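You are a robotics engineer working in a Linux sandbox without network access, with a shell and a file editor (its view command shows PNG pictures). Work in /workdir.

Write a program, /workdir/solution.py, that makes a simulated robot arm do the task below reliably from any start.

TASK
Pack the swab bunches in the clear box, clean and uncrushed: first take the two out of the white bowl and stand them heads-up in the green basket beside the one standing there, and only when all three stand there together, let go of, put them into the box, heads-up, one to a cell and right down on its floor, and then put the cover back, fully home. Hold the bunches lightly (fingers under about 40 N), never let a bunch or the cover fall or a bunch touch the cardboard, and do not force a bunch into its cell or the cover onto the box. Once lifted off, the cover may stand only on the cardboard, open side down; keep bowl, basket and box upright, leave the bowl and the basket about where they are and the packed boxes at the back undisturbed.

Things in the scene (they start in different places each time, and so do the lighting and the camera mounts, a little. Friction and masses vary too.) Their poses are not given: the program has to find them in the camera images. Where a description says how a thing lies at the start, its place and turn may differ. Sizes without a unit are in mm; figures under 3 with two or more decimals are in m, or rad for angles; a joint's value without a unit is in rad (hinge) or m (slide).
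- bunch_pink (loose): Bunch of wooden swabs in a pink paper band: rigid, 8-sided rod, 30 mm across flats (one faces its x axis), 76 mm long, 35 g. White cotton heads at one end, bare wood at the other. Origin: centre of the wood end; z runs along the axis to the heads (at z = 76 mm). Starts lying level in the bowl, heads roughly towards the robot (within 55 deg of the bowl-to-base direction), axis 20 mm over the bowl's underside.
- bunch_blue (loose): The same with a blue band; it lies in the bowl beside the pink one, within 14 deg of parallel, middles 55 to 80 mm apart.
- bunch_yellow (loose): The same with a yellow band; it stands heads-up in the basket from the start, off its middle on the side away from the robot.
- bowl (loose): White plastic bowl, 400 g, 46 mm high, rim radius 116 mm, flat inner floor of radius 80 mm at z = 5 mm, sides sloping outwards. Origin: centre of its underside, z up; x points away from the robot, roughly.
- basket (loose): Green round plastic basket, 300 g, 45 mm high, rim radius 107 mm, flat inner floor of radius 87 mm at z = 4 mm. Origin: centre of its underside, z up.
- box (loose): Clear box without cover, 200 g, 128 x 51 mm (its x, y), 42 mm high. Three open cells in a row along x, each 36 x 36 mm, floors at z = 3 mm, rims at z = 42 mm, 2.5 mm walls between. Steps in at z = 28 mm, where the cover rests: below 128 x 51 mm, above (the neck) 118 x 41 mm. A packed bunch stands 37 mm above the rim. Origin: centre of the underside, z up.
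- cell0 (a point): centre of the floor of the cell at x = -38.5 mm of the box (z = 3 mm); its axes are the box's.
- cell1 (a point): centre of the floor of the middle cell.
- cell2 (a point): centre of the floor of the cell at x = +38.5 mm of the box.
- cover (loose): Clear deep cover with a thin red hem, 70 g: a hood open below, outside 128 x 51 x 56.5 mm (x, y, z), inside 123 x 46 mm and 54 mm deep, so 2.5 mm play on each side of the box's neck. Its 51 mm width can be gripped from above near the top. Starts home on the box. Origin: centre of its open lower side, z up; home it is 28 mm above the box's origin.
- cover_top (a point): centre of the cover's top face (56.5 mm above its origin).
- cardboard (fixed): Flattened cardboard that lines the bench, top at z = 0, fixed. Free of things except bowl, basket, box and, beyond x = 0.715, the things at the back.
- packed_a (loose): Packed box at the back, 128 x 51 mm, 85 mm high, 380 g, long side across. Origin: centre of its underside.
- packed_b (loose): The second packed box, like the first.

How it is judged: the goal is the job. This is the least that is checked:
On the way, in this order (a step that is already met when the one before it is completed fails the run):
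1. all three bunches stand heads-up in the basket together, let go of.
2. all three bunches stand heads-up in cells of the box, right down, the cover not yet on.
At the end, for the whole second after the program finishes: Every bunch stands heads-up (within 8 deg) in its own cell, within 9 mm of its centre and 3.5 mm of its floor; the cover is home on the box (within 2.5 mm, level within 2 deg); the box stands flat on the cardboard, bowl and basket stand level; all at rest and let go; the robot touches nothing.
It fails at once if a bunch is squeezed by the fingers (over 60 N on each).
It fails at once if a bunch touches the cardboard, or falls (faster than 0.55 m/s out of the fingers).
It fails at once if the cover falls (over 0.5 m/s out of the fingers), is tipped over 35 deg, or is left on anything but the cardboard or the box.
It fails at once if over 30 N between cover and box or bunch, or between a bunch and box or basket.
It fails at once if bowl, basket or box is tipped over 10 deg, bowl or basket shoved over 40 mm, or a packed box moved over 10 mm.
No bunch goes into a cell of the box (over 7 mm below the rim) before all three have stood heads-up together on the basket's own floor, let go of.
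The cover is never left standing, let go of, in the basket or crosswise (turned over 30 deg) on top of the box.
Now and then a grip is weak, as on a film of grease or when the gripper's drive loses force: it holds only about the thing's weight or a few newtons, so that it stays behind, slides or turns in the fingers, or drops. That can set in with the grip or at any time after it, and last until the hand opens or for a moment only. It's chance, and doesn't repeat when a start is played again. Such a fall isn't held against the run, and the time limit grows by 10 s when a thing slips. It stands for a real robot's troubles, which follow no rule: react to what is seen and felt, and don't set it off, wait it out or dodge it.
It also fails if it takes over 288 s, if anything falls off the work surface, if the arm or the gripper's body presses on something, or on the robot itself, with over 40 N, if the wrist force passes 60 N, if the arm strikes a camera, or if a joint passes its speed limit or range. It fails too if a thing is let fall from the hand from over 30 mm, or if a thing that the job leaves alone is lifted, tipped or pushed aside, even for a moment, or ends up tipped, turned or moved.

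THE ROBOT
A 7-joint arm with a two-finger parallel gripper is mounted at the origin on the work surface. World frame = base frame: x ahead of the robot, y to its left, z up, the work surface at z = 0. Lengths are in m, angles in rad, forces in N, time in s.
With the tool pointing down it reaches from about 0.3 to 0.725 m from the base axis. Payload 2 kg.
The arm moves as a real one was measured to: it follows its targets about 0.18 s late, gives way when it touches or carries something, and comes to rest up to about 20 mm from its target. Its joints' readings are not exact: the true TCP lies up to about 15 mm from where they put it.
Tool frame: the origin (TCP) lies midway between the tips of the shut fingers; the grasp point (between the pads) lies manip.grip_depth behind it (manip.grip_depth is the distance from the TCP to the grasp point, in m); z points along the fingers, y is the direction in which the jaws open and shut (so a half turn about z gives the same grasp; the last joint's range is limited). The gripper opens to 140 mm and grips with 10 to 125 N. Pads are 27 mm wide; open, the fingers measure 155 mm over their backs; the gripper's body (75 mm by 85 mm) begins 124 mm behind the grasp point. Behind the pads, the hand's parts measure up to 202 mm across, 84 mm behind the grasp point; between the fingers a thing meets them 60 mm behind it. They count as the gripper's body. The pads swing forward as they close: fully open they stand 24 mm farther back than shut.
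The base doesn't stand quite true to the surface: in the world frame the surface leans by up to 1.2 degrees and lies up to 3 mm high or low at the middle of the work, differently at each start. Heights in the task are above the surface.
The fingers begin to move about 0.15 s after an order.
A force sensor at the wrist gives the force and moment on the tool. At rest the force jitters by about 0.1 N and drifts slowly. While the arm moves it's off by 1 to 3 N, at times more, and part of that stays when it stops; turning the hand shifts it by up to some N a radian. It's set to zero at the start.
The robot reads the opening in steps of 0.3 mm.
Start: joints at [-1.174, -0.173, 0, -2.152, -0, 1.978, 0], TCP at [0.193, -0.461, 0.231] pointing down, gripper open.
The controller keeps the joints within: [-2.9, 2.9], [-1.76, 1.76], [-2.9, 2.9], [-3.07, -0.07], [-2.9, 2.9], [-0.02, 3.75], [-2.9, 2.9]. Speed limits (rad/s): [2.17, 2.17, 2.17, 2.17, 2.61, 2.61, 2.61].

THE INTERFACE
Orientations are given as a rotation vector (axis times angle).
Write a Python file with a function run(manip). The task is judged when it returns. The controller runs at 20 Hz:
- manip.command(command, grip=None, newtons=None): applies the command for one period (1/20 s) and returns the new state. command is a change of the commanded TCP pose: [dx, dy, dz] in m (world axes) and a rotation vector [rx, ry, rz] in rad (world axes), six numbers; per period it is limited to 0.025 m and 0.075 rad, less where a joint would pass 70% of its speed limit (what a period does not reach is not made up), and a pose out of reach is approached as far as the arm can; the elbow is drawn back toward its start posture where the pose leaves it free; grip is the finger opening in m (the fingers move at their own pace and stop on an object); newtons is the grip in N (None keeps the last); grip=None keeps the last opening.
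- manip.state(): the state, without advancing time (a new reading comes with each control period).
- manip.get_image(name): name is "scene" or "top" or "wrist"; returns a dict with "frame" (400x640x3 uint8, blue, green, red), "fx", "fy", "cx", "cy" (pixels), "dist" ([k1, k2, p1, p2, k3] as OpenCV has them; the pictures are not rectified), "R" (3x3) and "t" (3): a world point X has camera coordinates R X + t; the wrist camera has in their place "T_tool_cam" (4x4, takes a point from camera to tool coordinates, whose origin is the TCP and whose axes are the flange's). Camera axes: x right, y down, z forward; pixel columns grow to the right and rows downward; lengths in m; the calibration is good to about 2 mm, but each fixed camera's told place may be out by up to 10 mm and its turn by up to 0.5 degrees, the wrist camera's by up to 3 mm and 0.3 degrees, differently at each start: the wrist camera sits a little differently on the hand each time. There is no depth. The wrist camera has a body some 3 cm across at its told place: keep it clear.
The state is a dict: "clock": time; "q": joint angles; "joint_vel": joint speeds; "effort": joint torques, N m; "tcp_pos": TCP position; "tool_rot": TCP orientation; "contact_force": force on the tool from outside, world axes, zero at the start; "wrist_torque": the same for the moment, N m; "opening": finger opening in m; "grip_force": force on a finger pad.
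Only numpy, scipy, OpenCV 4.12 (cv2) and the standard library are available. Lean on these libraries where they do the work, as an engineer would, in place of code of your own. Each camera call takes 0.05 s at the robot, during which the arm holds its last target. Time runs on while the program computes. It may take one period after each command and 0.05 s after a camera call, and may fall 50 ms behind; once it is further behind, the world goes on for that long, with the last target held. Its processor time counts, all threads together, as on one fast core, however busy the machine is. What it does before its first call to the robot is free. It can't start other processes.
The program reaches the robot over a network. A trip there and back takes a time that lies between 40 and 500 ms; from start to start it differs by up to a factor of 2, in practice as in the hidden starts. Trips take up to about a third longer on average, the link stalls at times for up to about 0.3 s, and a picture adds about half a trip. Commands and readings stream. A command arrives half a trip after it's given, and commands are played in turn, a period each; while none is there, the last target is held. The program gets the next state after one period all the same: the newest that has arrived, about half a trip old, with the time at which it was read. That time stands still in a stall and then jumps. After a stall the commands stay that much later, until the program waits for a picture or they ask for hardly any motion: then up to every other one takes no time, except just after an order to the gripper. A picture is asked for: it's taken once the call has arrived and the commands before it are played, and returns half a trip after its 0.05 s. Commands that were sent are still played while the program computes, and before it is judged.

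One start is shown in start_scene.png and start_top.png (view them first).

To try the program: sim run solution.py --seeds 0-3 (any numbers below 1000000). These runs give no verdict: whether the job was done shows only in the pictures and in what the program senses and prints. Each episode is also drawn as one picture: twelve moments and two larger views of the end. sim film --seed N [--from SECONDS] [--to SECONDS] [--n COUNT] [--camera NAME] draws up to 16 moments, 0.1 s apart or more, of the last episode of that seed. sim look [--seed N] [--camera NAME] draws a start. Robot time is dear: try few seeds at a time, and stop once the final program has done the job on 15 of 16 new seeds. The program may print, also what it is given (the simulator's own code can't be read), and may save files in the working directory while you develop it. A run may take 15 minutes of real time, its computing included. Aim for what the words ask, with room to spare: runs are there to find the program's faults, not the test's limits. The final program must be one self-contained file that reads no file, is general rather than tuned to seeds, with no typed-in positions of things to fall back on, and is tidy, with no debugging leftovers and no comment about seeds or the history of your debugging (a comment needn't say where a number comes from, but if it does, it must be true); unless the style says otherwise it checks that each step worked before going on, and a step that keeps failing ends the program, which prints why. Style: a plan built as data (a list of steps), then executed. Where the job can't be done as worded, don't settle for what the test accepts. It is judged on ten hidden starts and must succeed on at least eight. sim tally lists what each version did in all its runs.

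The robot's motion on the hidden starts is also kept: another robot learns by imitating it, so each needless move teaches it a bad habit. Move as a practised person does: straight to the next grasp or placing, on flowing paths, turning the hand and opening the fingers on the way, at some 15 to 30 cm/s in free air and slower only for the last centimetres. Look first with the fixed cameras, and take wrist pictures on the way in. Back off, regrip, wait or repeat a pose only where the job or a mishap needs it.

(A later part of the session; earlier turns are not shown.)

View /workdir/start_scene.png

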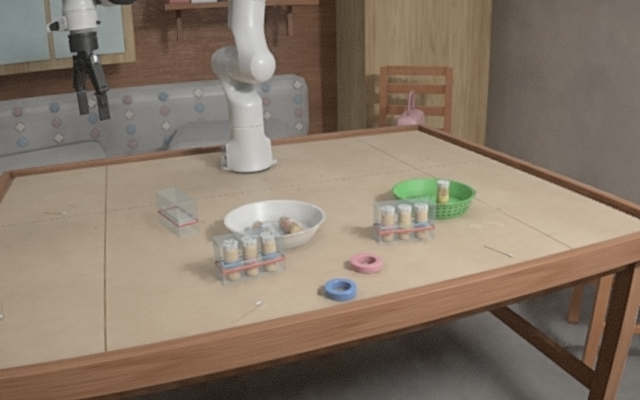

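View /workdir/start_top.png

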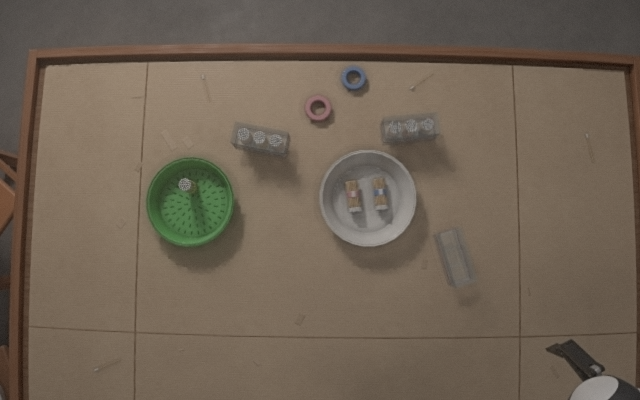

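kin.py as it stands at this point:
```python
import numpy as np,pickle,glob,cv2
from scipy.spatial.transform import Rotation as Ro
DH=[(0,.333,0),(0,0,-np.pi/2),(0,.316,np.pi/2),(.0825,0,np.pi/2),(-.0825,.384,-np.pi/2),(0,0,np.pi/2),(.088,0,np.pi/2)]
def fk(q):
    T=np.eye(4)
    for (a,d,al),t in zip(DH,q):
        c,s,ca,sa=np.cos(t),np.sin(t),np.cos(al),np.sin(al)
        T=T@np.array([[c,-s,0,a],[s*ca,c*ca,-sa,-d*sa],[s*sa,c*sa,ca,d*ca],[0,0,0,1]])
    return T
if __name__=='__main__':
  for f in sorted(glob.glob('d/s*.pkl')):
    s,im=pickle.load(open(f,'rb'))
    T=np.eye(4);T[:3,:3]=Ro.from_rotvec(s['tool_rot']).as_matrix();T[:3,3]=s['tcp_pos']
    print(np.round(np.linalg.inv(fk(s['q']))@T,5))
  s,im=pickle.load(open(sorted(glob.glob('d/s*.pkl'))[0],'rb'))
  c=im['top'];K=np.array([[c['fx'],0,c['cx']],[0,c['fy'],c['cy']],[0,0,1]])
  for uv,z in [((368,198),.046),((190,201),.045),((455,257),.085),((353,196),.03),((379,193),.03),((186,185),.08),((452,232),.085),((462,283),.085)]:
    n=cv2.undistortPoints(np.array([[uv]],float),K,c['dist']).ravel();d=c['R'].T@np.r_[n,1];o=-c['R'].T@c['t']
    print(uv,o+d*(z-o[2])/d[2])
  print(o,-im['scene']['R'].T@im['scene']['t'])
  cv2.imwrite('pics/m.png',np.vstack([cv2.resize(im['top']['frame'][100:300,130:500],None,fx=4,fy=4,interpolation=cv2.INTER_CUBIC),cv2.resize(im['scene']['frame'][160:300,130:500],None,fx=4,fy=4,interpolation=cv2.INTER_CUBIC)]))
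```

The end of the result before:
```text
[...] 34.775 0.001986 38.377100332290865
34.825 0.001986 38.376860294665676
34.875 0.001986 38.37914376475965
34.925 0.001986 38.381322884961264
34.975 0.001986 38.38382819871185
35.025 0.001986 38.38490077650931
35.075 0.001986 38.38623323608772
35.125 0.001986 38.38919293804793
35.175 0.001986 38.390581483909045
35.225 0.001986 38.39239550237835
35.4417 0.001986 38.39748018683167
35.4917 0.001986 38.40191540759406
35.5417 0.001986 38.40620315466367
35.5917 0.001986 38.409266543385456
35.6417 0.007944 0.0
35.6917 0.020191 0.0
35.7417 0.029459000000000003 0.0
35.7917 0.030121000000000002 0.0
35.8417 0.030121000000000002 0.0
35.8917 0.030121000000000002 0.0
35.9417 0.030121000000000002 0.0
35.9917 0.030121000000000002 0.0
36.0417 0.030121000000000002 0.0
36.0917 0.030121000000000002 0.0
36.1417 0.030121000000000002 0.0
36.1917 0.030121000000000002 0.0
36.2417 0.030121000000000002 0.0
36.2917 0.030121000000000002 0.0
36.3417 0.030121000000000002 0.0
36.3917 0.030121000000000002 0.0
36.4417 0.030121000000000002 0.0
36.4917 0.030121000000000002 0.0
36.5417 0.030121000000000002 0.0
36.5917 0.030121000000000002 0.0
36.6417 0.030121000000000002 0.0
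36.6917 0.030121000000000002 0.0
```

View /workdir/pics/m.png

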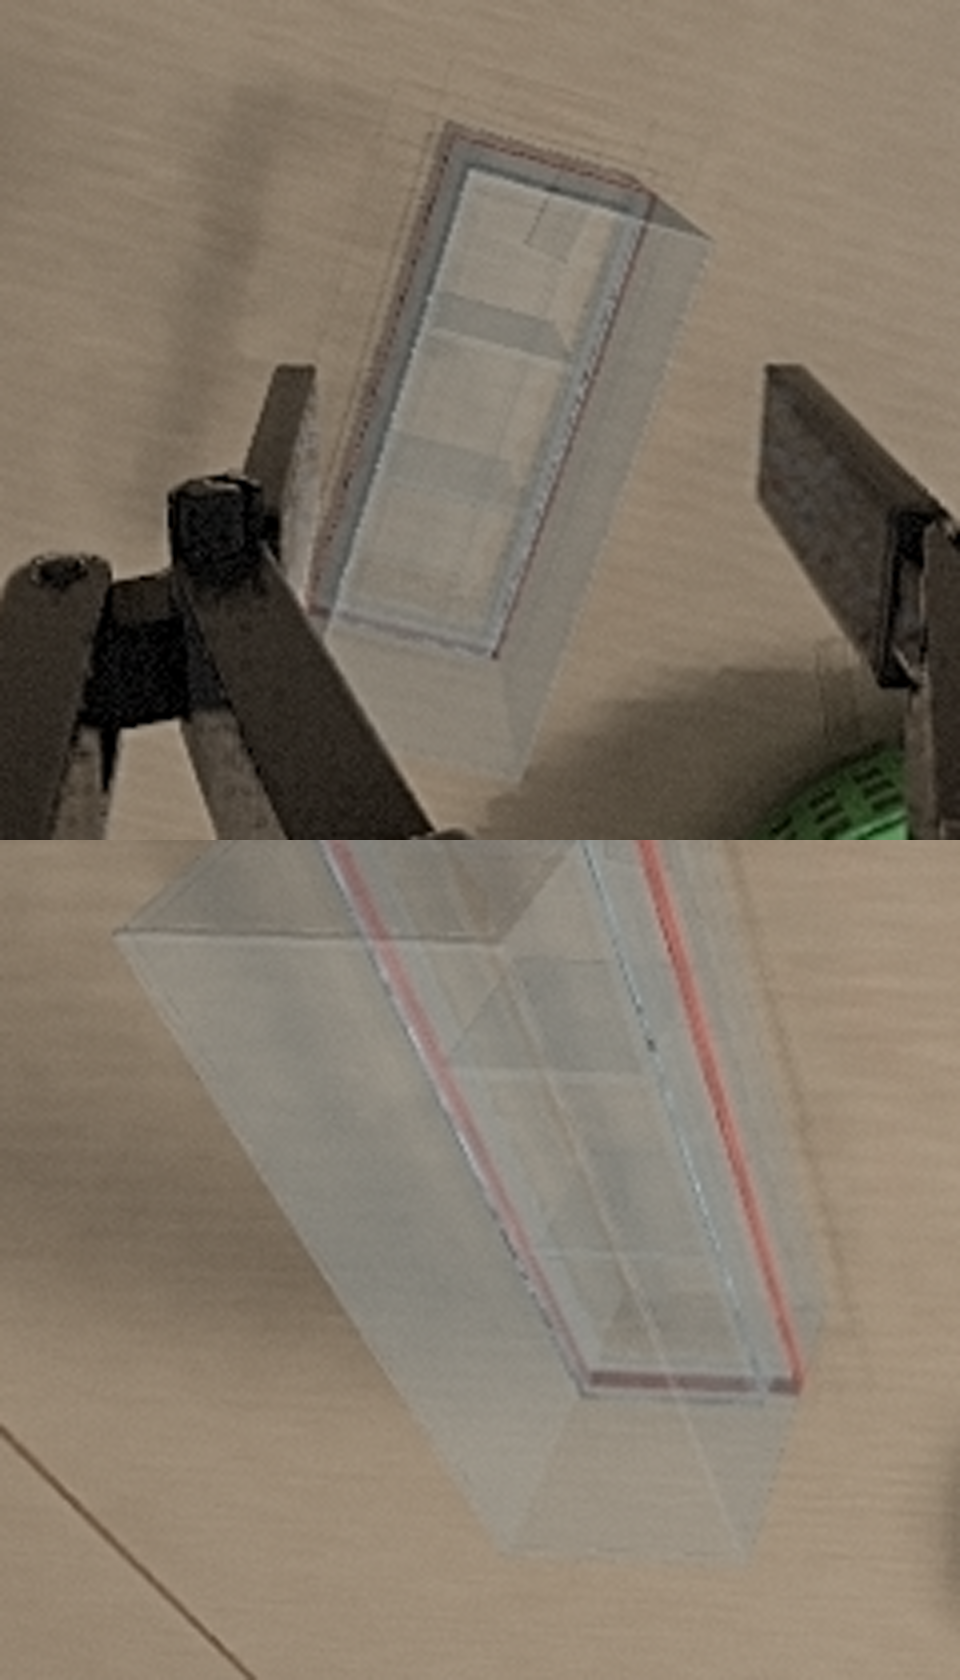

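```bash
cd /workdir; cat >> kin.py <<'E'
def chain(q,L=.35087):
    T=np.eye(4);Ts=[]
    for (a,d,al),t in zip(DH,q):
        c,s,ca,sa=np.cos(t),np.sin(t),np.cos(al),np.sin(al)
        T=T@np.array([[c,-s,0,a],[s*ca,c*ca,-sa,-d*sa],[s*sa,c*sa,ca,d*ca],[0,0,0,1]]);Ts.append(T)
    Ts=np.array(Ts);p=T[:3,3]+L*T[:3,2];z=Ts[:,:3,2]
    return p,T[:3,:3],np.vstack([np.cross(z,p-Ts[:,:3,3]).T,z.T]),Ts
def lg(R): return cv2.Rodrigues(R)[0].ravel() if np.trace(R)<2.999 else .5*np.array([R[2,1]-R[1,2],R[0,2]-R[2,0],R[1,0]-R[0,1]])
Q0=np.array([-1.174,-.173,0,-2.152,0,1.978,0])
def ikstep(q,p,R,w=np.array([0,0,.03,0,0,0,0])):
    for k in range(3):
        a,B,J,_=chain(q);e=np.r_[p-a,lg(R@B.T)]
        v=w*(Q0-q) if k==0 else np.zeros(7)
        q=q+v+J.T@np.linalg.solve(J@J.T+1e-6*np.eye(6),e-J@v)
    return q
E
cat > p2.py <<'E'
import sys;sys.path.insert(0,'/workdir')
import numpy as np,pickle,time,os
from scipy.spatial.transform import Rotation as Ro
exec(open('/workdir/kin.py').read().replace("__name__=='__main__'","0"))
def down(yaw,tilt=0):
    return Ro.from_euler('z',yaw)*Ro.from_euler('y',-tilt)*Ro.from_euler('x',np.pi)
def build():
    q=Q0.copy();q[3]=-2.156;p,R,_,_=chain(q);P=[p,Ro.from_matrix(R),q];out=[]
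    def go(p,R,T,hold=.6,pic=False):
        p=np.array(p,float);p0,R0,q0=P;rv=(R*R0.inv()).as_rotvec()
        while 1:
            n=int(T*20);q=q0;seg=[];mx=0
            for i in range(1,n+1+int(hold*20)):
                u=min(1,i/n);u=u**3*(10-15*u+6*u*u)
                a,B=p0+(p-p0)*u,Ro.from_rotvec(rv*u)*R0;q1=ikstep(q,a,B.as_matrix());mx=max(mx,abs(q1-q).max());q=q1;seg.append((a,B))
            if mx<.06 and np.linalg.norm(rv)*1.9/n<.07:break
            T*=1.15
        print(round(T,1),np.round(q,2));out.extend(seg);P[:]=p,R,q
        if pic:out.append(None)
    rng=np.random.default_rng(0)
    def wig(n,pic=False):
        p,R=P[:2]
        for k in range(n):
            go(p+rng.uniform(-.02,.02,3),Ro.from_rotvec(rng.uniform(-.08,.08,3))*R,rng.uniform(.6,1.2),.4)
            if pic:go(p,R,.7,.7,True)
    go([.47,-.22,.15],down(-.3),2,pic=True);wig(5,True)
    go([.55,.25,.2],down(.7,.35),2.5,pic=True);wig(3)
    go([.62,0,.2],down(-1.5,1.1)*Ro.from_euler('z',np.pi),2.5,pic=True);wig(3)
    go([.6,.1,.2],down(-.3,.35),2.5,pic=True);wig(2)
    go([.55,.3,.2],down(2,1.1)*Ro.from_euler('z',np.pi),2.5,pic=True);wig(3)
    go([.65,0,.18],down(1),2.5,pic=True);wig(3)
    go([.47,-.22,.15],down(-.3),2,pic=True)
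    return out
def run(m):
    out=build()
    s=m.state(); log=[]; ims=[]
    P=[s['tcp_pos'].copy(),Ro.from_rotvec(s['tool_rot'])]
    for o in out:
        if o is None: im=m.get_image('wrist');ims.append((im,m.state(),len(log)));continue
        p,R=o
        s=m.command(np.r_[p-P[0],(R*P[1].inv()).as_rotvec()],grip=.07);P[:]=p,R
        log.append((p.copy(),R.as_rotvec(),s,time.time()))
    pickle.dump((log,ims),open('d/p2.pkl','wb'))
if __name__=='__main__':print(len(build())/20)
E
python3 p2.py
```

```text
Still running in the background as job /tmp/bash_jobs.1000/f23a274f0d0f (pid 3541).
```

```bash
cd /workdir; kill -- -$(cat /tmp/bash_jobs.1000/f23a274f0d0f/pid); sed -i 's/if mx<.06 and np.linalg.norm(rv)\*1.9\/n<.07:break/if (mx<.06 and np.linalg.norm(rv)*1.9\/n<.07) or T>7:break/; s/print(round(T,1),np.round(q,2))/print(round(T,1),round(mx,3),np.round(q,2),flush=True)/' p2.py; timeout 100 python3 p2.py
```

```text
2 0.021 [-0.67 -0.05  0.23 -2.22  0.01  2.18 -0.15]
1.0 0.013 [-0.57  0.02  0.17 -2.2  -0.12  2.2  -0.1 ]
0.7 0.016 [-0.53 -0.04  0.1  -2.22  0.01  2.18 -0.14]
0.6 0.023 [-0.52 -0.08  0.05 -2.23  0.11  2.19 -0.29]
0.7 0.02 [-0.49 -0.04  0.05 -2.22  0.    2.18 -0.14]
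0.6 0.005 [-0.49 -0.04  0.03 -2.19  0.03  2.17 -0.17]
0.7 0.004 [-0.47 -0.04  0.03 -2.22  0.    2.18 -0.14]
1.2 0.009 [-0.46 -0.11  0.01 -2.28  0.03  2.18 -0.25]
0.7 0.015 [-0.45 -0.04  0.01 -2.22  0.    2.18 -0.14]
0.9 0.007 [-0.44 -0.09  0.01 -2.28  0.01  2.24 -0.17]
0.7 0.009 [-0.44 -0.04  0.01 -2.22  0.    2.18 -0.14]
2.5 0.022 [ 0.17 -0.12  0.21 -2.3   0.22  2.51 -0.47]
0.8 0.015 [ 0.24 -0.18  0.13 -2.35  0.34  2.53 -0.58]
0.7 0.01 [ 0.27 -0.14  0.09 -2.37  0.34  2.6  -0.62]
0.7 0.016 [ 0.31 -0.1   0.1  -2.37  0.28  2.68 -0.5 ]
2.5 0.054 [ 0.5   0.56 -0.01 -1.6  -0.95  1.53 -0.86]
0.7 0.017 [ 0.53  0.68 -0.02 -1.49 -0.95  1.44 -0.82]
0.7 0.018 [ 0.49  0.63 -0.01 -1.5  -0.96  1.45 -0.95]
1.0 0.008 [ 0.47  0.57  0.01 -1.55 -0.9   1.54 -0.89]
3.3 0.045 [ 0.27 -0.08 -0.03 -2.25 -0.28  2.45  0.73]
1.1 0.006 [ 0.26 -0.02 -0.02 -2.19 -0.22  2.46  0.7 ]
1.2 0.013 [ 0.25 -0.15 -0.03 -2.34 -0.21  2.57  0.65]
2.5 0.047 [ 0.01  0.58  0.01 -1.57  0.96  1.52  0.87]
1.2 0.007 [-0.05  0.65  0.   -1.5   1.02  1.44  0.91]
0.8 0.022 [ 0.04  0.73  0.01 -1.33  0.91  1.43  0.99]
0.6 0.025 [ 0.04  0.58 -0.01 -1.49  0.91  1.48  0.99]
7.6 1.833 [ 0.03  1.64  0.06  0.73 -0.08  0.91 -1.02]
1.1 0.017 [-0.01  1.52  0.06  0.53 -0.07  0.92 -0.98]
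0.7 0.035 [-0.02  1.67  0.08  0.79 -0.01  0.87 -0.99]
1.1 0.013 [ 0.    1.63 -0.    0.65 -0.04  0.96 -1.03]
2 0.036 [-0.29  1.92  0.17  1.29 -0.26  0.66 -0.26]
57.85
```

```bash
cd /workdir; sed -i 's/go(\[.65,0,.18\],down(1),2.5,pic=True);wig(3)/go([.55,.2,.18],down(-.6),2.5,pic=True);go([.67,0,.18],down(.6),2,pic=True);wig(3)/' p2.py; timeout 100 python3 p2.py | tail -8
```

```text
0.6 0.025 [ 0.04  0.58 -0.01 -1.49  0.91  1.48  0.99]
2.5 0.033 [ 0.37  0.12 -0.02 -1.94  0.    2.06  0.95]
2.6 0.056 [ 0.02  0.38 -0.02 -1.56  0.01  1.95 -0.61]
1.1 0.018 [-0.01  0.5  -0.03 -1.35  0.02  1.78 -0.57]
0.7 0.038 [-0.04  0.34 -0.   -1.64  0.08  1.96 -0.64]
1.1 0.014 [ 0.01  0.46 -0.01 -1.48 -0.03  1.93 -0.6 ]
2 0.037 [-0.28 -0.04 -0.16 -2.22 -0.01  2.18 -0.13]
56.0
```

```bash
cd /workdir; timeout 900 sim run p2.py --seeds 0 | grep -v '^    [0-9]'; cat > a3.py <<'E'
from kin import *
from scipy.optimize import least_squares
np.set_printoptions(precision=4,suppress=True,linewidth=200)
log,ims=pickle.load(open('d/p2.pkl','rb'))
t=np.array([l[2]['clock'] for l in log]);q=np.array([l[2]['q'] for l in log])
print(np.unique(np.round(np.diff(t),3),return_counts=True))
qc=q[0];Q=[]
for p,r,s,_ in log: qc=ikstep(qc,p,Ro.from_rotvec(r).as_matrix());Q.append(qc)
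Q=np.array(Q)
for im,s,i in ims: print(i,(Q[i-1]-s['q'])*1e3,(log[i-1][0]-s['tcp_pos'])*1e3)
f=[i[0]['frame'] for i in ims]
cv2.imwrite('pics/m.png',np.vstack([np.hstack([f[i],f[j]]) for i,j in ((0,6),(7,8),(9,12))]))
E
timeout 100 python3 a3.py
```

View /workdir/pics/m.png

```text
seed 0: ran (59.2 s)
  peaks (forces smoothed over 0.04 s; joint_speed as a share of its limit): {'wrist_N': 1.18, 'joint_speed': 0.43}
  printed:
seed 0 drawn, picture: /workdir/pics/film_4_0.png
1 run
(array([0.   , 0.008, 0.025, 0.033, 0.042, 0.05 , 0.067, 0.108, 0.142, 0.192, 0.208, 0.217, 0.225, 0.242, 0.308, 0.367, 0.408]), array([   8,    3,    1,    1,    2, 1073,    1,    2,    1,    1,    4,    4,    1,    1,    1,    1,    1]))
52 [  0.5115  12.9071   0.0603  15.9295 -14.2835   5.5037  -7.8497] [ 5.8038 -5.5182  1.1327]
107 [ -6.8007 -18.9985   6.0934  -9.3788  21.8504 -15.7224 -18.7014] [-4.2632  6.8265  4.2017]
155 [ -4.1987   1.3603   8.9854   8.434  -20.2734 -15.7515  22.52  ] [-2.4062 -1.4035  1.6359]
203 [  0.0266  -1.03     5.285    4.0875 -20.4151 -15.6269  22.432 ] [-3.8376 -0.4517  0.9309]
262 [  5.2084  10.965    0.2527  21.2472 -20.888  -15.5908  23.4078] [ 2.0115 -3.1785  2.4693]
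316 [  0.3893  10.8951  -1.6487  26.1573 -20.643  -32.9848  19.5951] [-2.618  -4.6714  3.128 ]
378 [-17.0701  14.5728  21.3841  17.8524   8.8351  13.1194 -13.5073] [8.3091 6.6439 3.6996]
505 [-130.8179    1.2559  172.9849   13.7456  -83.3817  -69.4701   20.6124] [-0.8718 -0.2903  4.1932]
652 [-176.6422  -19.0143  176.2239  -19.5034    7.4413   24.1388    3.3392] [0.6668 1.6823 5.9352]
774 [ 112.6078   11.8673 -144.0027   28.2429   70.7498  -61.0475  -17.3862] [1.8655 2.6082 4.0596]
910 [ 204.5429  -23.5749 -211.1893  -21.6058   20.9267   21.6962  -23.9086] [ 1.4674 -1.1194  4.221 ]
974 [ 56.1328  15.9976 -66.0434  35.5907  27.9541 -34.1226 -27.9413] [0.4257 0.7608 3.0714]
1107 [ -4.297  -21.5162   6.0332 -20.4812   9.5551  17.6039  10.4686] [1.4659 3.6091 3.355 ]
```

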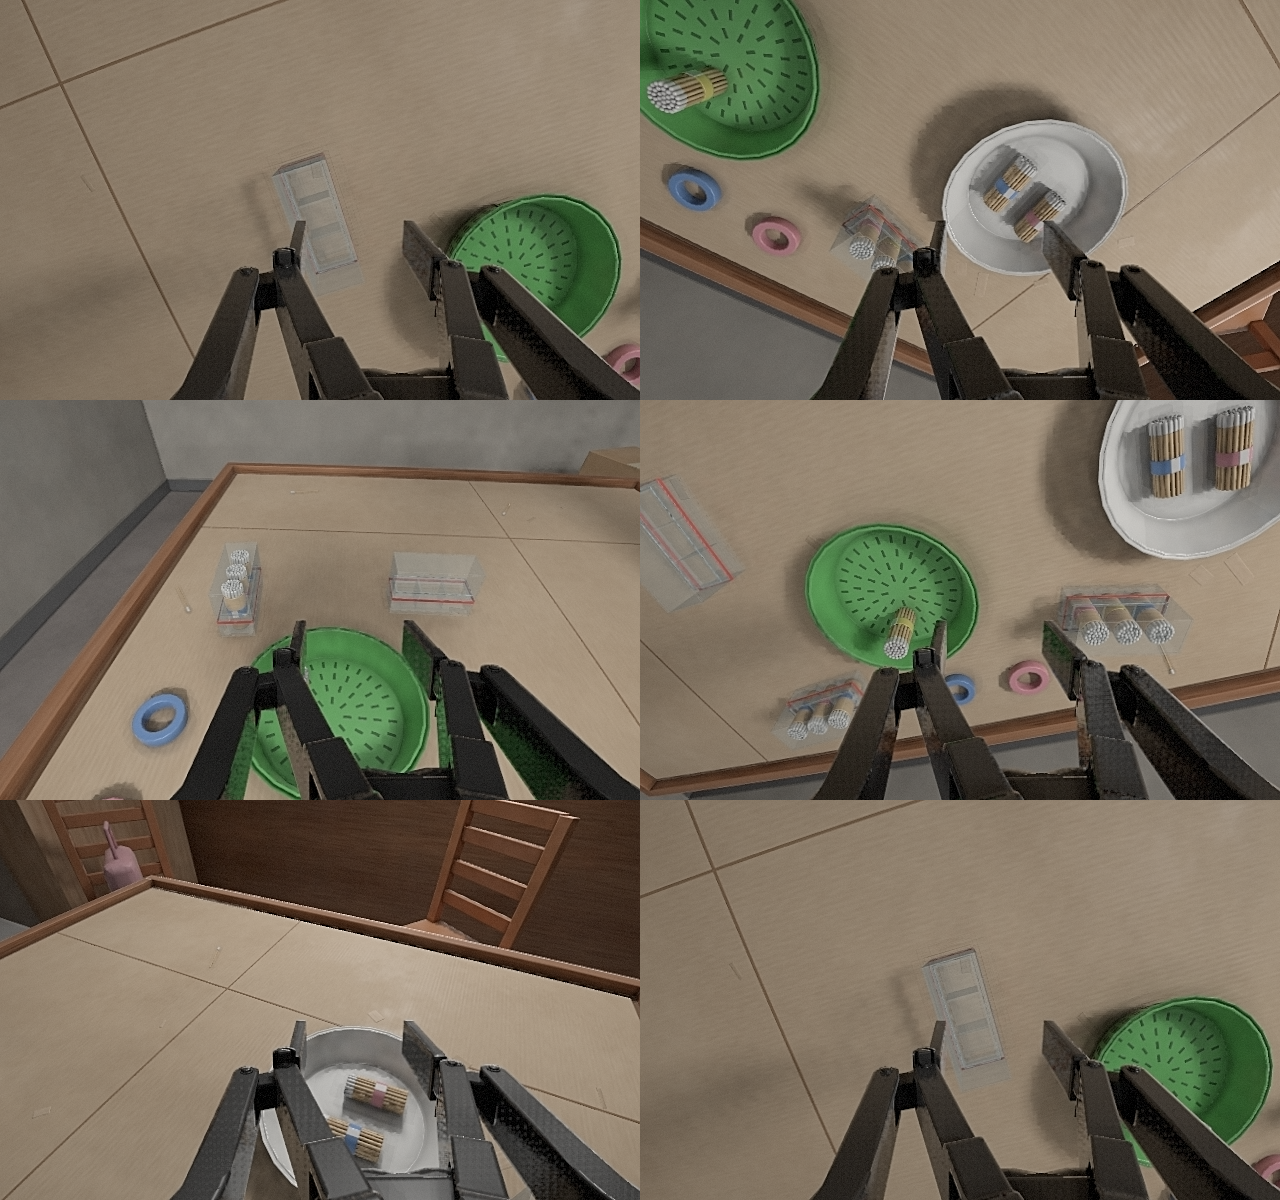

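```bash
cd /workdir; cat > a4.py <<'E'
from kin import *
from scipy.optimize import least_squares
np.set_printoptions(precision=4,suppress=True,linewidth=200)
log,ims=pickle.load(open('d/p2.pkl','rb'))
q=np.array([l[2]['q'] for l in log]);Rs=[Ro.from_rotvec(l[1]).as_matrix() for l in log]
def sim(w):
    qc=q[0];Q=[]
    for l,R in zip(log,Rs): qc=ikstep(qc,l[0],R,w);Q.append(qc)
    return np.array(Q)
r=least_squares(lambda w:(sim(w)[:-5]-q[5:])[:,[0,2]].ravel(),[0,0,.03,0,.03,0,0],diff_step=None,x_scale=.01,max_nfev=8)
print(r.x,np.sqrt(np.mean(r.fun**2)))
E
timeout 300 python3 a4.py
```

```text
[-0.      0.0018  0.032   0.1601  0.0257 -0.0152 -0.0004] 0.009558427507707207
```

```bash
cd /workdir; cat > a5.py <<'E'
from kin import *
from scipy.optimize import least_squares
np.set_printoptions(precision=3,suppress=True,linewidth=200)
log,ims=pickle.load(open('d/p2.pkl','rb'))
G=lambda k:np.array([l[2][k] for l in log])
q,v,tau,t=G('q'),G('joint_vel'),G('effort'),G('clock');Rs=[Ro.from_rotvec(l[1]).as_matrix() for l in log]
def sim(w):
    qc=q[0];Q=[]
    for l,R in zip(log,Rs): qc=ikstep(qc,l[0],R,w);Q.append(qc)
    return np.array(Q)
for w in ([0,0,.03,0,.03,0,0],[0,0,.032,0,.026,0,0],[0,0,.03,0,.025,0,0],[0,0,.035,0,.035,0,0],[0,0,.03,0,.03,.03,0],[0,.03,.03,.03,.03,.03,0]):
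    Q=sim(np.array(w));print(w,np.std((Q[:-5]-q[5:])[:,[0,2]]))
Q=sim(np.array([0,0,.03,0,.03,0,0]))
C=[chain(x) for x in q]
def grav(c):
    Ts=c[3];Y=np.zeros((7,28));g=np.array([0,0,9.81])
    for j in range(7):
        for i in range(j+1):
            a=np.cross(g,Ts[i,:3,2])
            Y[i,4*j]=a@(Ts[j,:3,3]-Ts[i,:3,3]);Y[i,4*j+1:4*j+4]=a@Ts[j,:3,:3]
    return Y
GY=np.array([grav(c) for c in C])
ok=np.array([i>8 and np.allclose(np.diff(t[i-6:i+1]),.05,atol=.002) for i in range(len(t))])
for lag in (1,1.5,2,2.5,3):
    A=[];b=[];idx=np.where(ok)[0]
    for i in idx:
        k=int(lag);f=lag-k;e=Q[i-k]*(1-f)+Q[i-k-1]*f-q[i];J=C[i][2]
        A.append(np.c_[np.diag(e),(J[:3].T@J[:3]@e),(J[3:].T@J[3:]@e),-np.diag(v[i]),-(J[:3].T@J[:3]@v[i]),-(J[3:].T@J[3:]@v[i]),np.eye(7),GY[i]]);b.append(tau[i])
    A=np.array(A);b=np.array(b);x=np.linalg.lstsq(A.reshape(-1,A.shape[2]),b.ravel(),rcond=1e-8)[0]
    print(lag,np.std(A@x-b,0),'\nK',x[:9],'D',x[9:18],'b',x[18:25])
    net=b-A[:,:,18:]@x[18:]
    if lag==2:
      for j in range(7):
        vv=v[idx,j];print(j,[round(float(np.median(net[(vv>a)&(vv<c),j])),2) if ((vv>a)&(vv<c)).any() else None for a,c in ((-2,-.3),(-.3,-.1),(-.1,-.03),(-.03,-.006),(.006,.03),(.03,.1),(.1,.3),(.3,2))])
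E
timeout 300 python3 a5.py
```

```text
[0, 0, 0.03, 0, 0.03, 0, 0] 0.014404038500635926
[0, 0, 0.032, 0, 0.026, 0, 0] 0.03354648251182659
[0, 0, 0.03, 0, 0.025, 0, 0] 0.032744863021344016
[0, 0, 0.035, 0, 0.035, 0, 0] 0.017634725690862545
[0, 0, 0.03, 0, 0.03, 0.03, 0] 0.02871781924906952
[0, 0.03, 0.03, 0.03, 0.03, 0.03, 0] 0.015224344656507722
1 [0.661 0.618 0.485 0.473 0.471 0.354 0.276] 
K [14.651 25.035 11.851  9.111 14.44   8.921  1.599 98.67   2.288] D [-1.255  4.776 -4.314  2.044  1.902  0.839 -0.329 21.167  0.933] b [ -0.597 -12.471  -0.555   8.604   0.062  -0.079  -0.024]
1.5 [0.671 0.603 0.489 0.459 0.455 0.347 0.268] 
K [ 15.684  27.82   11.689  10.104  16.129   9.834   2.134 108.65    1.874] D [-1.416  5.112 -4.572  2.284  2.026  0.843 -0.188 20.795  0.749] b [ -0.61  -12.806  -0.56    8.84    0.047  -0.052  -0.025]
2 [0.685 0.592 0.496 0.446 0.441 0.342 0.26 ] 
K [ 16.591  30.529  11.317  11.141  17.701  10.698   2.73  116.928   1.346] D [-1.635  5.303 -4.89   2.499  2.042  0.792 -0.059 19.718  0.556] b [ -0.622 -13.014  -0.564   8.953   0.037  -0.024  -0.027]
0 [-0.41, -0.58, -0.62, -0.72, 0.77, 0.93, 0.67, 0.35]
1 [-1.48, -1.62, -1.31, -1.66, 0.53, 0.45, 0.52, 1.0]
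2 [None, -0.62, -0.54, -0.44, 1.14, 1.18, 1.29, None]
3 [-0.6, -0.42, -0.42, -0.42, 1.05, 1.05, 0.94, 0.62]
4 [-0.76, -0.76, -0.81, -0.77, 0.77, 0.74, 0.98, 0.91]
5 [-0.74, -0.81, -0.81, -0.82, 0.7, 0.71, 0.7, 0.53]
6 [-0.26, -0.28, -0.3, -0.31, 0.37, 0.39, 0.35, 0.33]
2.5 [0.698 0.591 0.503 0.44  0.431 0.34  0.253] 
K [ 17.097  32.682  10.762  12.041  18.893  11.38    3.269 121.892   0.813] D [-1.957  5.197 -5.254  2.585  1.88   0.661  0.018 17.739  0.393] b [ -0.63  -13.037  -0.565   8.856   0.033   0.006  -0.027]
3 [0.714 0.599 0.512 0.441 0.424 0.34  0.247] 
K [ 17.128  34.148  10.165  12.802  19.896  11.954   3.784 123.03    0.263] D [-2.345  4.82  -5.642  2.577  1.613  0.485  0.059 15.112  0.255] b [ -0.635 -12.7    -0.563   8.431   0.034   0.037  -0.028]
```

```bash
cd /workdir; cat > a6.py <<'E'
exec(open('a5.py').read().split('for w in')[0]);Q=sim(np.array([0,0,.03,0,.03,0,0]))
exec('C=[chain'+open('a5.py').read().split('C=[chain')[1].split('for lag')[0])
idx=np.where(ok)[0];N=np.array([np.linalg.svd(c[2])[2][-1] for c in C]);N*=np.sign(N[:,2:3])
def err(i,k):
    J=C[i][2];return np.linalg.pinv(J)@np.r_[log[k][0]-C[i][0],lg(Rs[k]@C[i][1].T)]
def errx(i,k):
    return ikstep(q[i],log[k][0],Rs[k],np.zeros(7))-q[i]
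E={k:np.array([errx(i,i-k) for i in idx]) for k in range(0,6)}
for lag in (1,1.5,2,2.5,3,3.5,4):
  Kq=np.array([40,30,50,25,35,25,10.])
  for it in range(3):
    A=[];b=[];k=int(lag);f=lag-k;A0=[]
    for m,i in enumerate(idx):
        e=E[k][m]*(1-f)+E[k+1][m]*f;J=C[i][2];u=Kq*N[i];u/=np.linalg.norm(u);Pm=np.eye(7)-np.outer(u,u)
        a=np.c_[np.diag(e),(J[:3].T@J[:3]@e),(J[3:].T@J[3:]@e),-np.diag(v[i]),-(J[:3].T@J[:3]@v[i]),-(J[3:].T@J[3:]@v[i]),np.eye(7),GY[i]]
        A0.append(a);A.append(Pm@a);b.append(Pm@tau[i])
    A=np.array(A);b=np.array(b);x=np.linalg.lstsq(A.reshape(-1,A.shape[2]),b.ravel(),rcond=1e-5)[0];Kq=x[:7]
  print(lag,np.std(A@x-b,0),'\nK',x[:9],'D',x[9:18],'b',x[18:25])
  A0=np.array(A0);lam=np.einsum('ij,ij->i',tau[idx]-A0@x,Kq*N[idx])/((Kq*N[idx])**2).sum(1)
  pickle.dump((x,idx,q[idx]+E[k]*(1-f)+E[k+1]*f+N[idx]*lam[:,None],tau[idx]-A0[:,:,18:]@x[18:],v[idx],Q),open(f'd/fit{lag}.pkl','wb'))
E
timeout 600 python3 a6.py
```

```text
1 [0.41  0.648 0.23  0.468 0.468 0.366 0.265] 
K [ 57.604  24.761 101.096  10.372  15.795   9.453   2.456  70.77    1.479] D [ 8.813  4.915 18.122  2.391  2.468  1.121 -0.044 12.789  0.677] b [ -0.999 -13.002   0.027   9.179   0.098  -0.171  -0.025]
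1.5 [0.419 0.635 0.204 0.455 0.447 0.359 0.256] 
K [ 66.118  27.803 142.511  11.244  17.661  10.602   3.331  79.6     0.775] D [ 9.329  5.298 23.154  2.581  2.575  1.159  0.128 12.541  0.474] b [ -1.03  -13.378   0.101   9.424   0.088  -0.14   -0.027]
2 [0.432 0.625 0.185 0.444 0.428 0.353 0.247] 
K [ 75.749  30.924 195.765  11.984  19.281  11.722   4.294  89.506  -0.084] D [ 9.615  5.56  27.81   2.71   2.548  1.129  0.282 12.109  0.266] b [ -1.08  -13.561   0.209   9.492   0.082  -0.11   -0.029]
2.5 [0.45  0.623 0.175 0.44  0.414 0.35  0.239] 
K [ 83.301  33.561 249.18   12.494  20.451  12.628   5.169  97.929  -0.94 ] D [ 8.982  5.525 29.851  2.704  2.34   0.999  0.368 11.05   0.094] b [ -1.135 -13.487   0.342   9.298   0.08   -0.081  -0.031]
3 [0.484 0.628 0.173 0.443 0.404 0.349 0.231] 
K [ 88.291  35.591 304.774  12.777  21.319  13.383   5.991 104.384  -1.802] D [ 7.607  5.223 29.508  2.601  2.023  0.804  0.406  9.49  -0.046] b [ -1.203 -13.034   0.544   8.791   0.081  -0.053  -0.031]
3.5 [0.519 0.643 0.171 0.451 0.4   0.35  0.226] 
K [ 88.395  36.542 351.865  12.834  21.842  13.884   6.572 107.083  -2.458] D [ 5.327  4.571 26.263  2.37   1.59   0.54   0.363  7.273 -0.115] b [ -1.266 -12.216   0.801   7.949   0.082  -0.027  -0.031]
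4 [0.565 0.667 0.169 0.464 0.401 0.353 0.223] 
K [ 83.621  36.264 389.702  12.699  22.125  14.188   6.964 105.442  -2.948] D [ 2.611  3.641 20.638  2.055  1.094  0.245  0.273  4.741 -0.14 ] b [ -1.316 -10.855   1.129   6.669   0.081  -0.001  -0.03 ]
```

```bash
cd /workdir; cat > plot.py <<'E'
import cv2,numpy as np
def plot(rows,fn='pics/m.png',W=1500,H=200):
    out=[]
    for name,ys in rows:
        im=np.full((H,W,3),255,np.uint8);lo=min(np.nanmin(y) for y in ys);hi=max(np.nanmax(y) for y in ys)+1e-12
        z=int(H-5-(0-lo)/(hi-lo)*(H-10));cv2.line(im,(0,z),(W,z),(200,200,200))
        for y,c in zip(ys,[(0,0,255),(0,150,0),(255,0,0),(0,0,0),(200,0,200),(0,160,200),(160,160,0)]):
            cv2.polylines(im,[np.c_[np.linspace(0,W-1,len(y)),H-5-(np.nan_to_num(np.array(y))-lo)/(hi-lo)*(H-10)].astype(np.int32)],False,c,1,cv2.LINE_AA)
        cv2.putText(im,f'{name} [{lo:.3g},{hi:.3g}]',(5,15),0,.5,(0,0,0));im[-1]=0;out.append(im)
    cv2.imwrite(fn,np.vstack(out))
E
cat > a7.py <<'E'
exec(open('a5.py').read().split('for w in')[0]);Q=sim(np.array([0,0,.03,0,.03,0,0]))
from plot import plot
n=400
e=Q[:n-2]-q[2:n]
plot([(f'j{j+1} e(red) v*.18(green) tau/25(blue)',[e[:,j],v[2:n,j]*.18,(tau[2:n,j]-(np.mean(tau[2:n,j]) if j in(1,3,5) else 0))/(25 if j not in (1,3) else 100)]) for j in range(7)])
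E
timeout 600 python3 a7.py
```

View /workdir/pics/m.png

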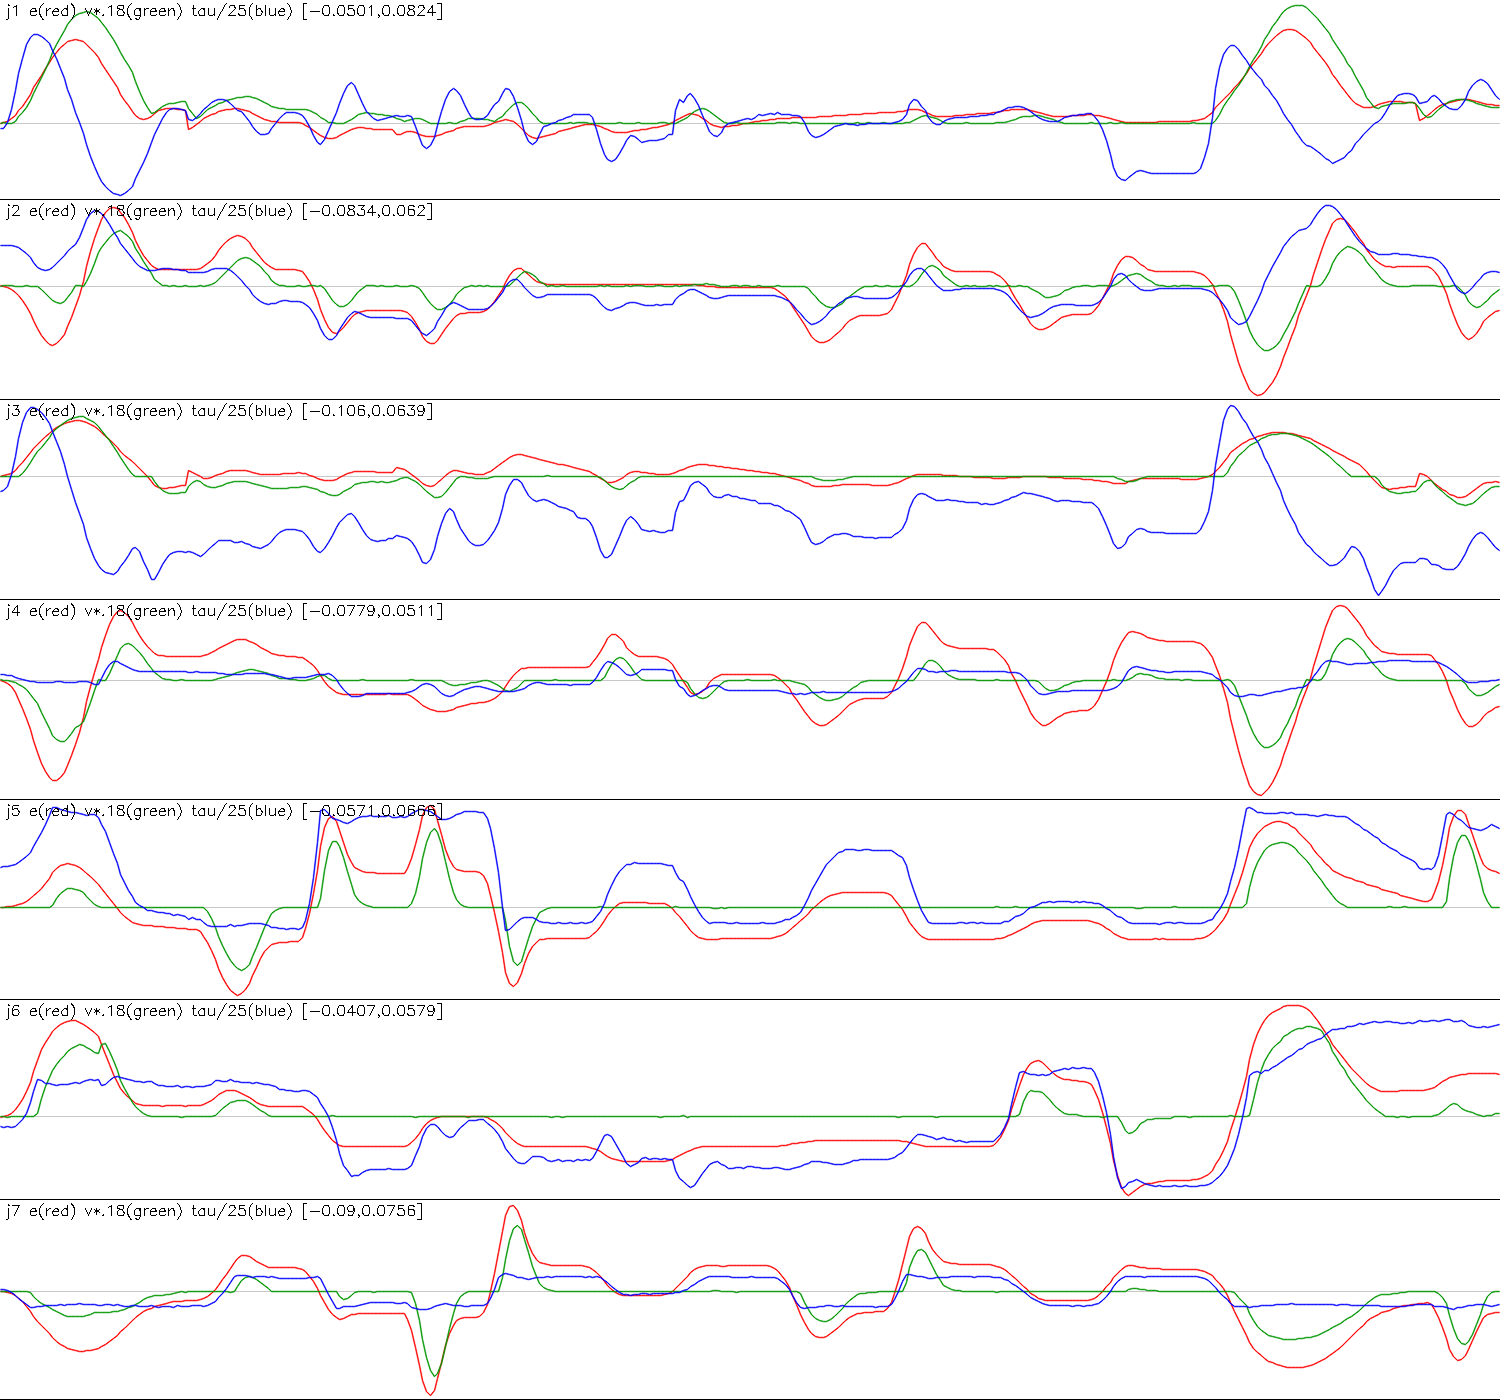

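```bash
cd /workdir; cat > a8.py <<'E'
exec(open('a6.py').read().split('for lag in (1,1.5,2,2.5,3,3.5')[0])
E={k:np.array([errx(i,i-k) for i in idx]) for k in range(0,9)}
def rows(w,sel):
    e_=sum(w[k]*E[k] for k in range(len(w)));A=[]
    for m in sel:
        i=idx[m];e=e_[m];J=C[i][2]
        A.append(np.c_[np.diag(e),(J[:3].T@J[:3]@e),(J[3:].T@J[3:]@e),-np.diag(v[i]),-(J[:3].T@J[:3]@v[i]),-(J[3:].T@J[3:]@v[i]),np.eye(7),GY[i]])
    return np.array(A),e_
for name,sel in (('slow',np.where((abs(v[idx]).max(1)<.04)&(abs(E[1]-E[4]).max(1)<.008))[0]),('mid',np.where((abs(v[idx]).max(1)<.2))[0])):
 for w in ([0,0,1],[0,0,0,1],[0,0,.5,.25,.25],[0,0,0,0,1]):
  A0,e_=rows(w,sel);Kq=np.array([40,30,50,25,35,25,10.]);ii=idx[sel]
  u=Kq*N[ii];u/=np.linalg.norm(u,axis=1)[:,None];Pm=np.eye(7)-u[:,:,None]*u[:,None,:]
  A=Pm@A0;b=(Pm@tau[ii][:,:,None])[:,:,0];x=np.linalg.lstsq(A.reshape(-1,A.shape[2]),b.ravel(),rcond=1e-6)[0]
  print(name,len(sel),w,np.std(A@x-b,0),'\nK',x[:9],'D',x[9:18],'b',x[18:25])
E
timeout 600 python3 a8.py
```

```text
slow 155 [0, 0, 1] [0.164 0.185 0.123 0.202 0.13  0.077 0.076] 
K [146.43   49.642 195.521  32.893  30.702  22.43   10.976  50.005  10.226] D [  8.261  11.07    8.412   5.364   0.489  -0.928  -2.537 -14.137   5.351] b [-0.861 -6.568 -0.438  2.952  0.314 -0.005  0.001]
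slow 155 [0, 0, 0, 1] [0.166 0.184 0.122 0.203 0.127 0.075 0.075] 
K [145.171  49.387 195.582  32.468  30.725  22.515  10.99   51.498  10.069] D [  7.927  10.794   7.97    4.953   0.768  -0.694  -2.567 -13.481   5.339] b [-0.857 -6.635 -0.44   2.817  0.319  0.017  0.002]
slow 155 [0, 0, 0.5, 0.25, 0.25] [0.165 0.185 0.122 0.202 0.128 0.076 0.075] 
K [145.81   49.506 195.728  32.662  30.709  22.486  10.98   50.881  10.149] D [  8.057  10.923   8.139   5.136   0.673  -0.76   -2.553 -13.777   5.346] b [-0.858 -6.614 -0.44   2.879  0.317  0.008  0.001]
slow 155 [0, 0, 0, 0, 1] [0.167 0.185 0.122 0.203 0.127 0.074 0.074] 
K [144.685  49.33  195.586  32.341  30.736  22.583  10.999  51.904   9.997] D [  7.702  10.707   7.669   4.816   0.916  -0.528  -2.569 -13.186   5.311] b [-0.855 -6.703 -0.442  2.804  0.321  0.029  0.002]
mid 639 [0, 0, 1] [0.319 0.317 0.236 0.341 0.291 0.177 0.191] 
K [ 74.973  46.057 103.989  22.904  29.389  22.421   7.485  60.373   4.817] D [ 7.42   7.08  10.117  2.874  5.186  3.151 -0.181  6.427  1.213] b [-0.631 -6.31  -0.497  5.241 -0.005 -0.204  0.009]
mid 639 [0, 0, 0, 1] [0.339 0.296 0.247 0.305 0.24  0.148 0.17 ] 
K [ 92.641  53.573 131.892  27.518  31.83   23.066   9.389  66.036   5.224] D [5.973 8.295 7.486 3.817 4.799 2.765 0.204 4.743 0.961] b [-0.638 -7.395 -0.542  5.842  0.007 -0.135  0.01 ]
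mid 639 [0, 0, 0.5, 0.25, 0.25] [0.327 0.292 0.239 0.311 0.251 0.152 0.175] 
K [ 89.464  52.096 126.359  26.58   31.414  23.057   8.947  64.74    5.128] D [6.832 8.127 8.899 3.701 4.964 2.889 0.13  5.021 1.032] b [-0.638 -7.309 -0.535  5.889  0.002 -0.155  0.009]
mid 639 [0, 0, 0, 0, 1] [0.381 0.382 0.273 0.317 0.234 0.15  0.158] 
K [ 91.097  54.613 132.257  28.272  31.954  22.674  10.694  67.598   5.039] D [ 0.421  6.585 -0.131  2.782  3.21   1.68   0.015  2.984  0.69 ] b [-0.649 -7.103 -0.516  4.684  0.041 -0.059  0.009]
```

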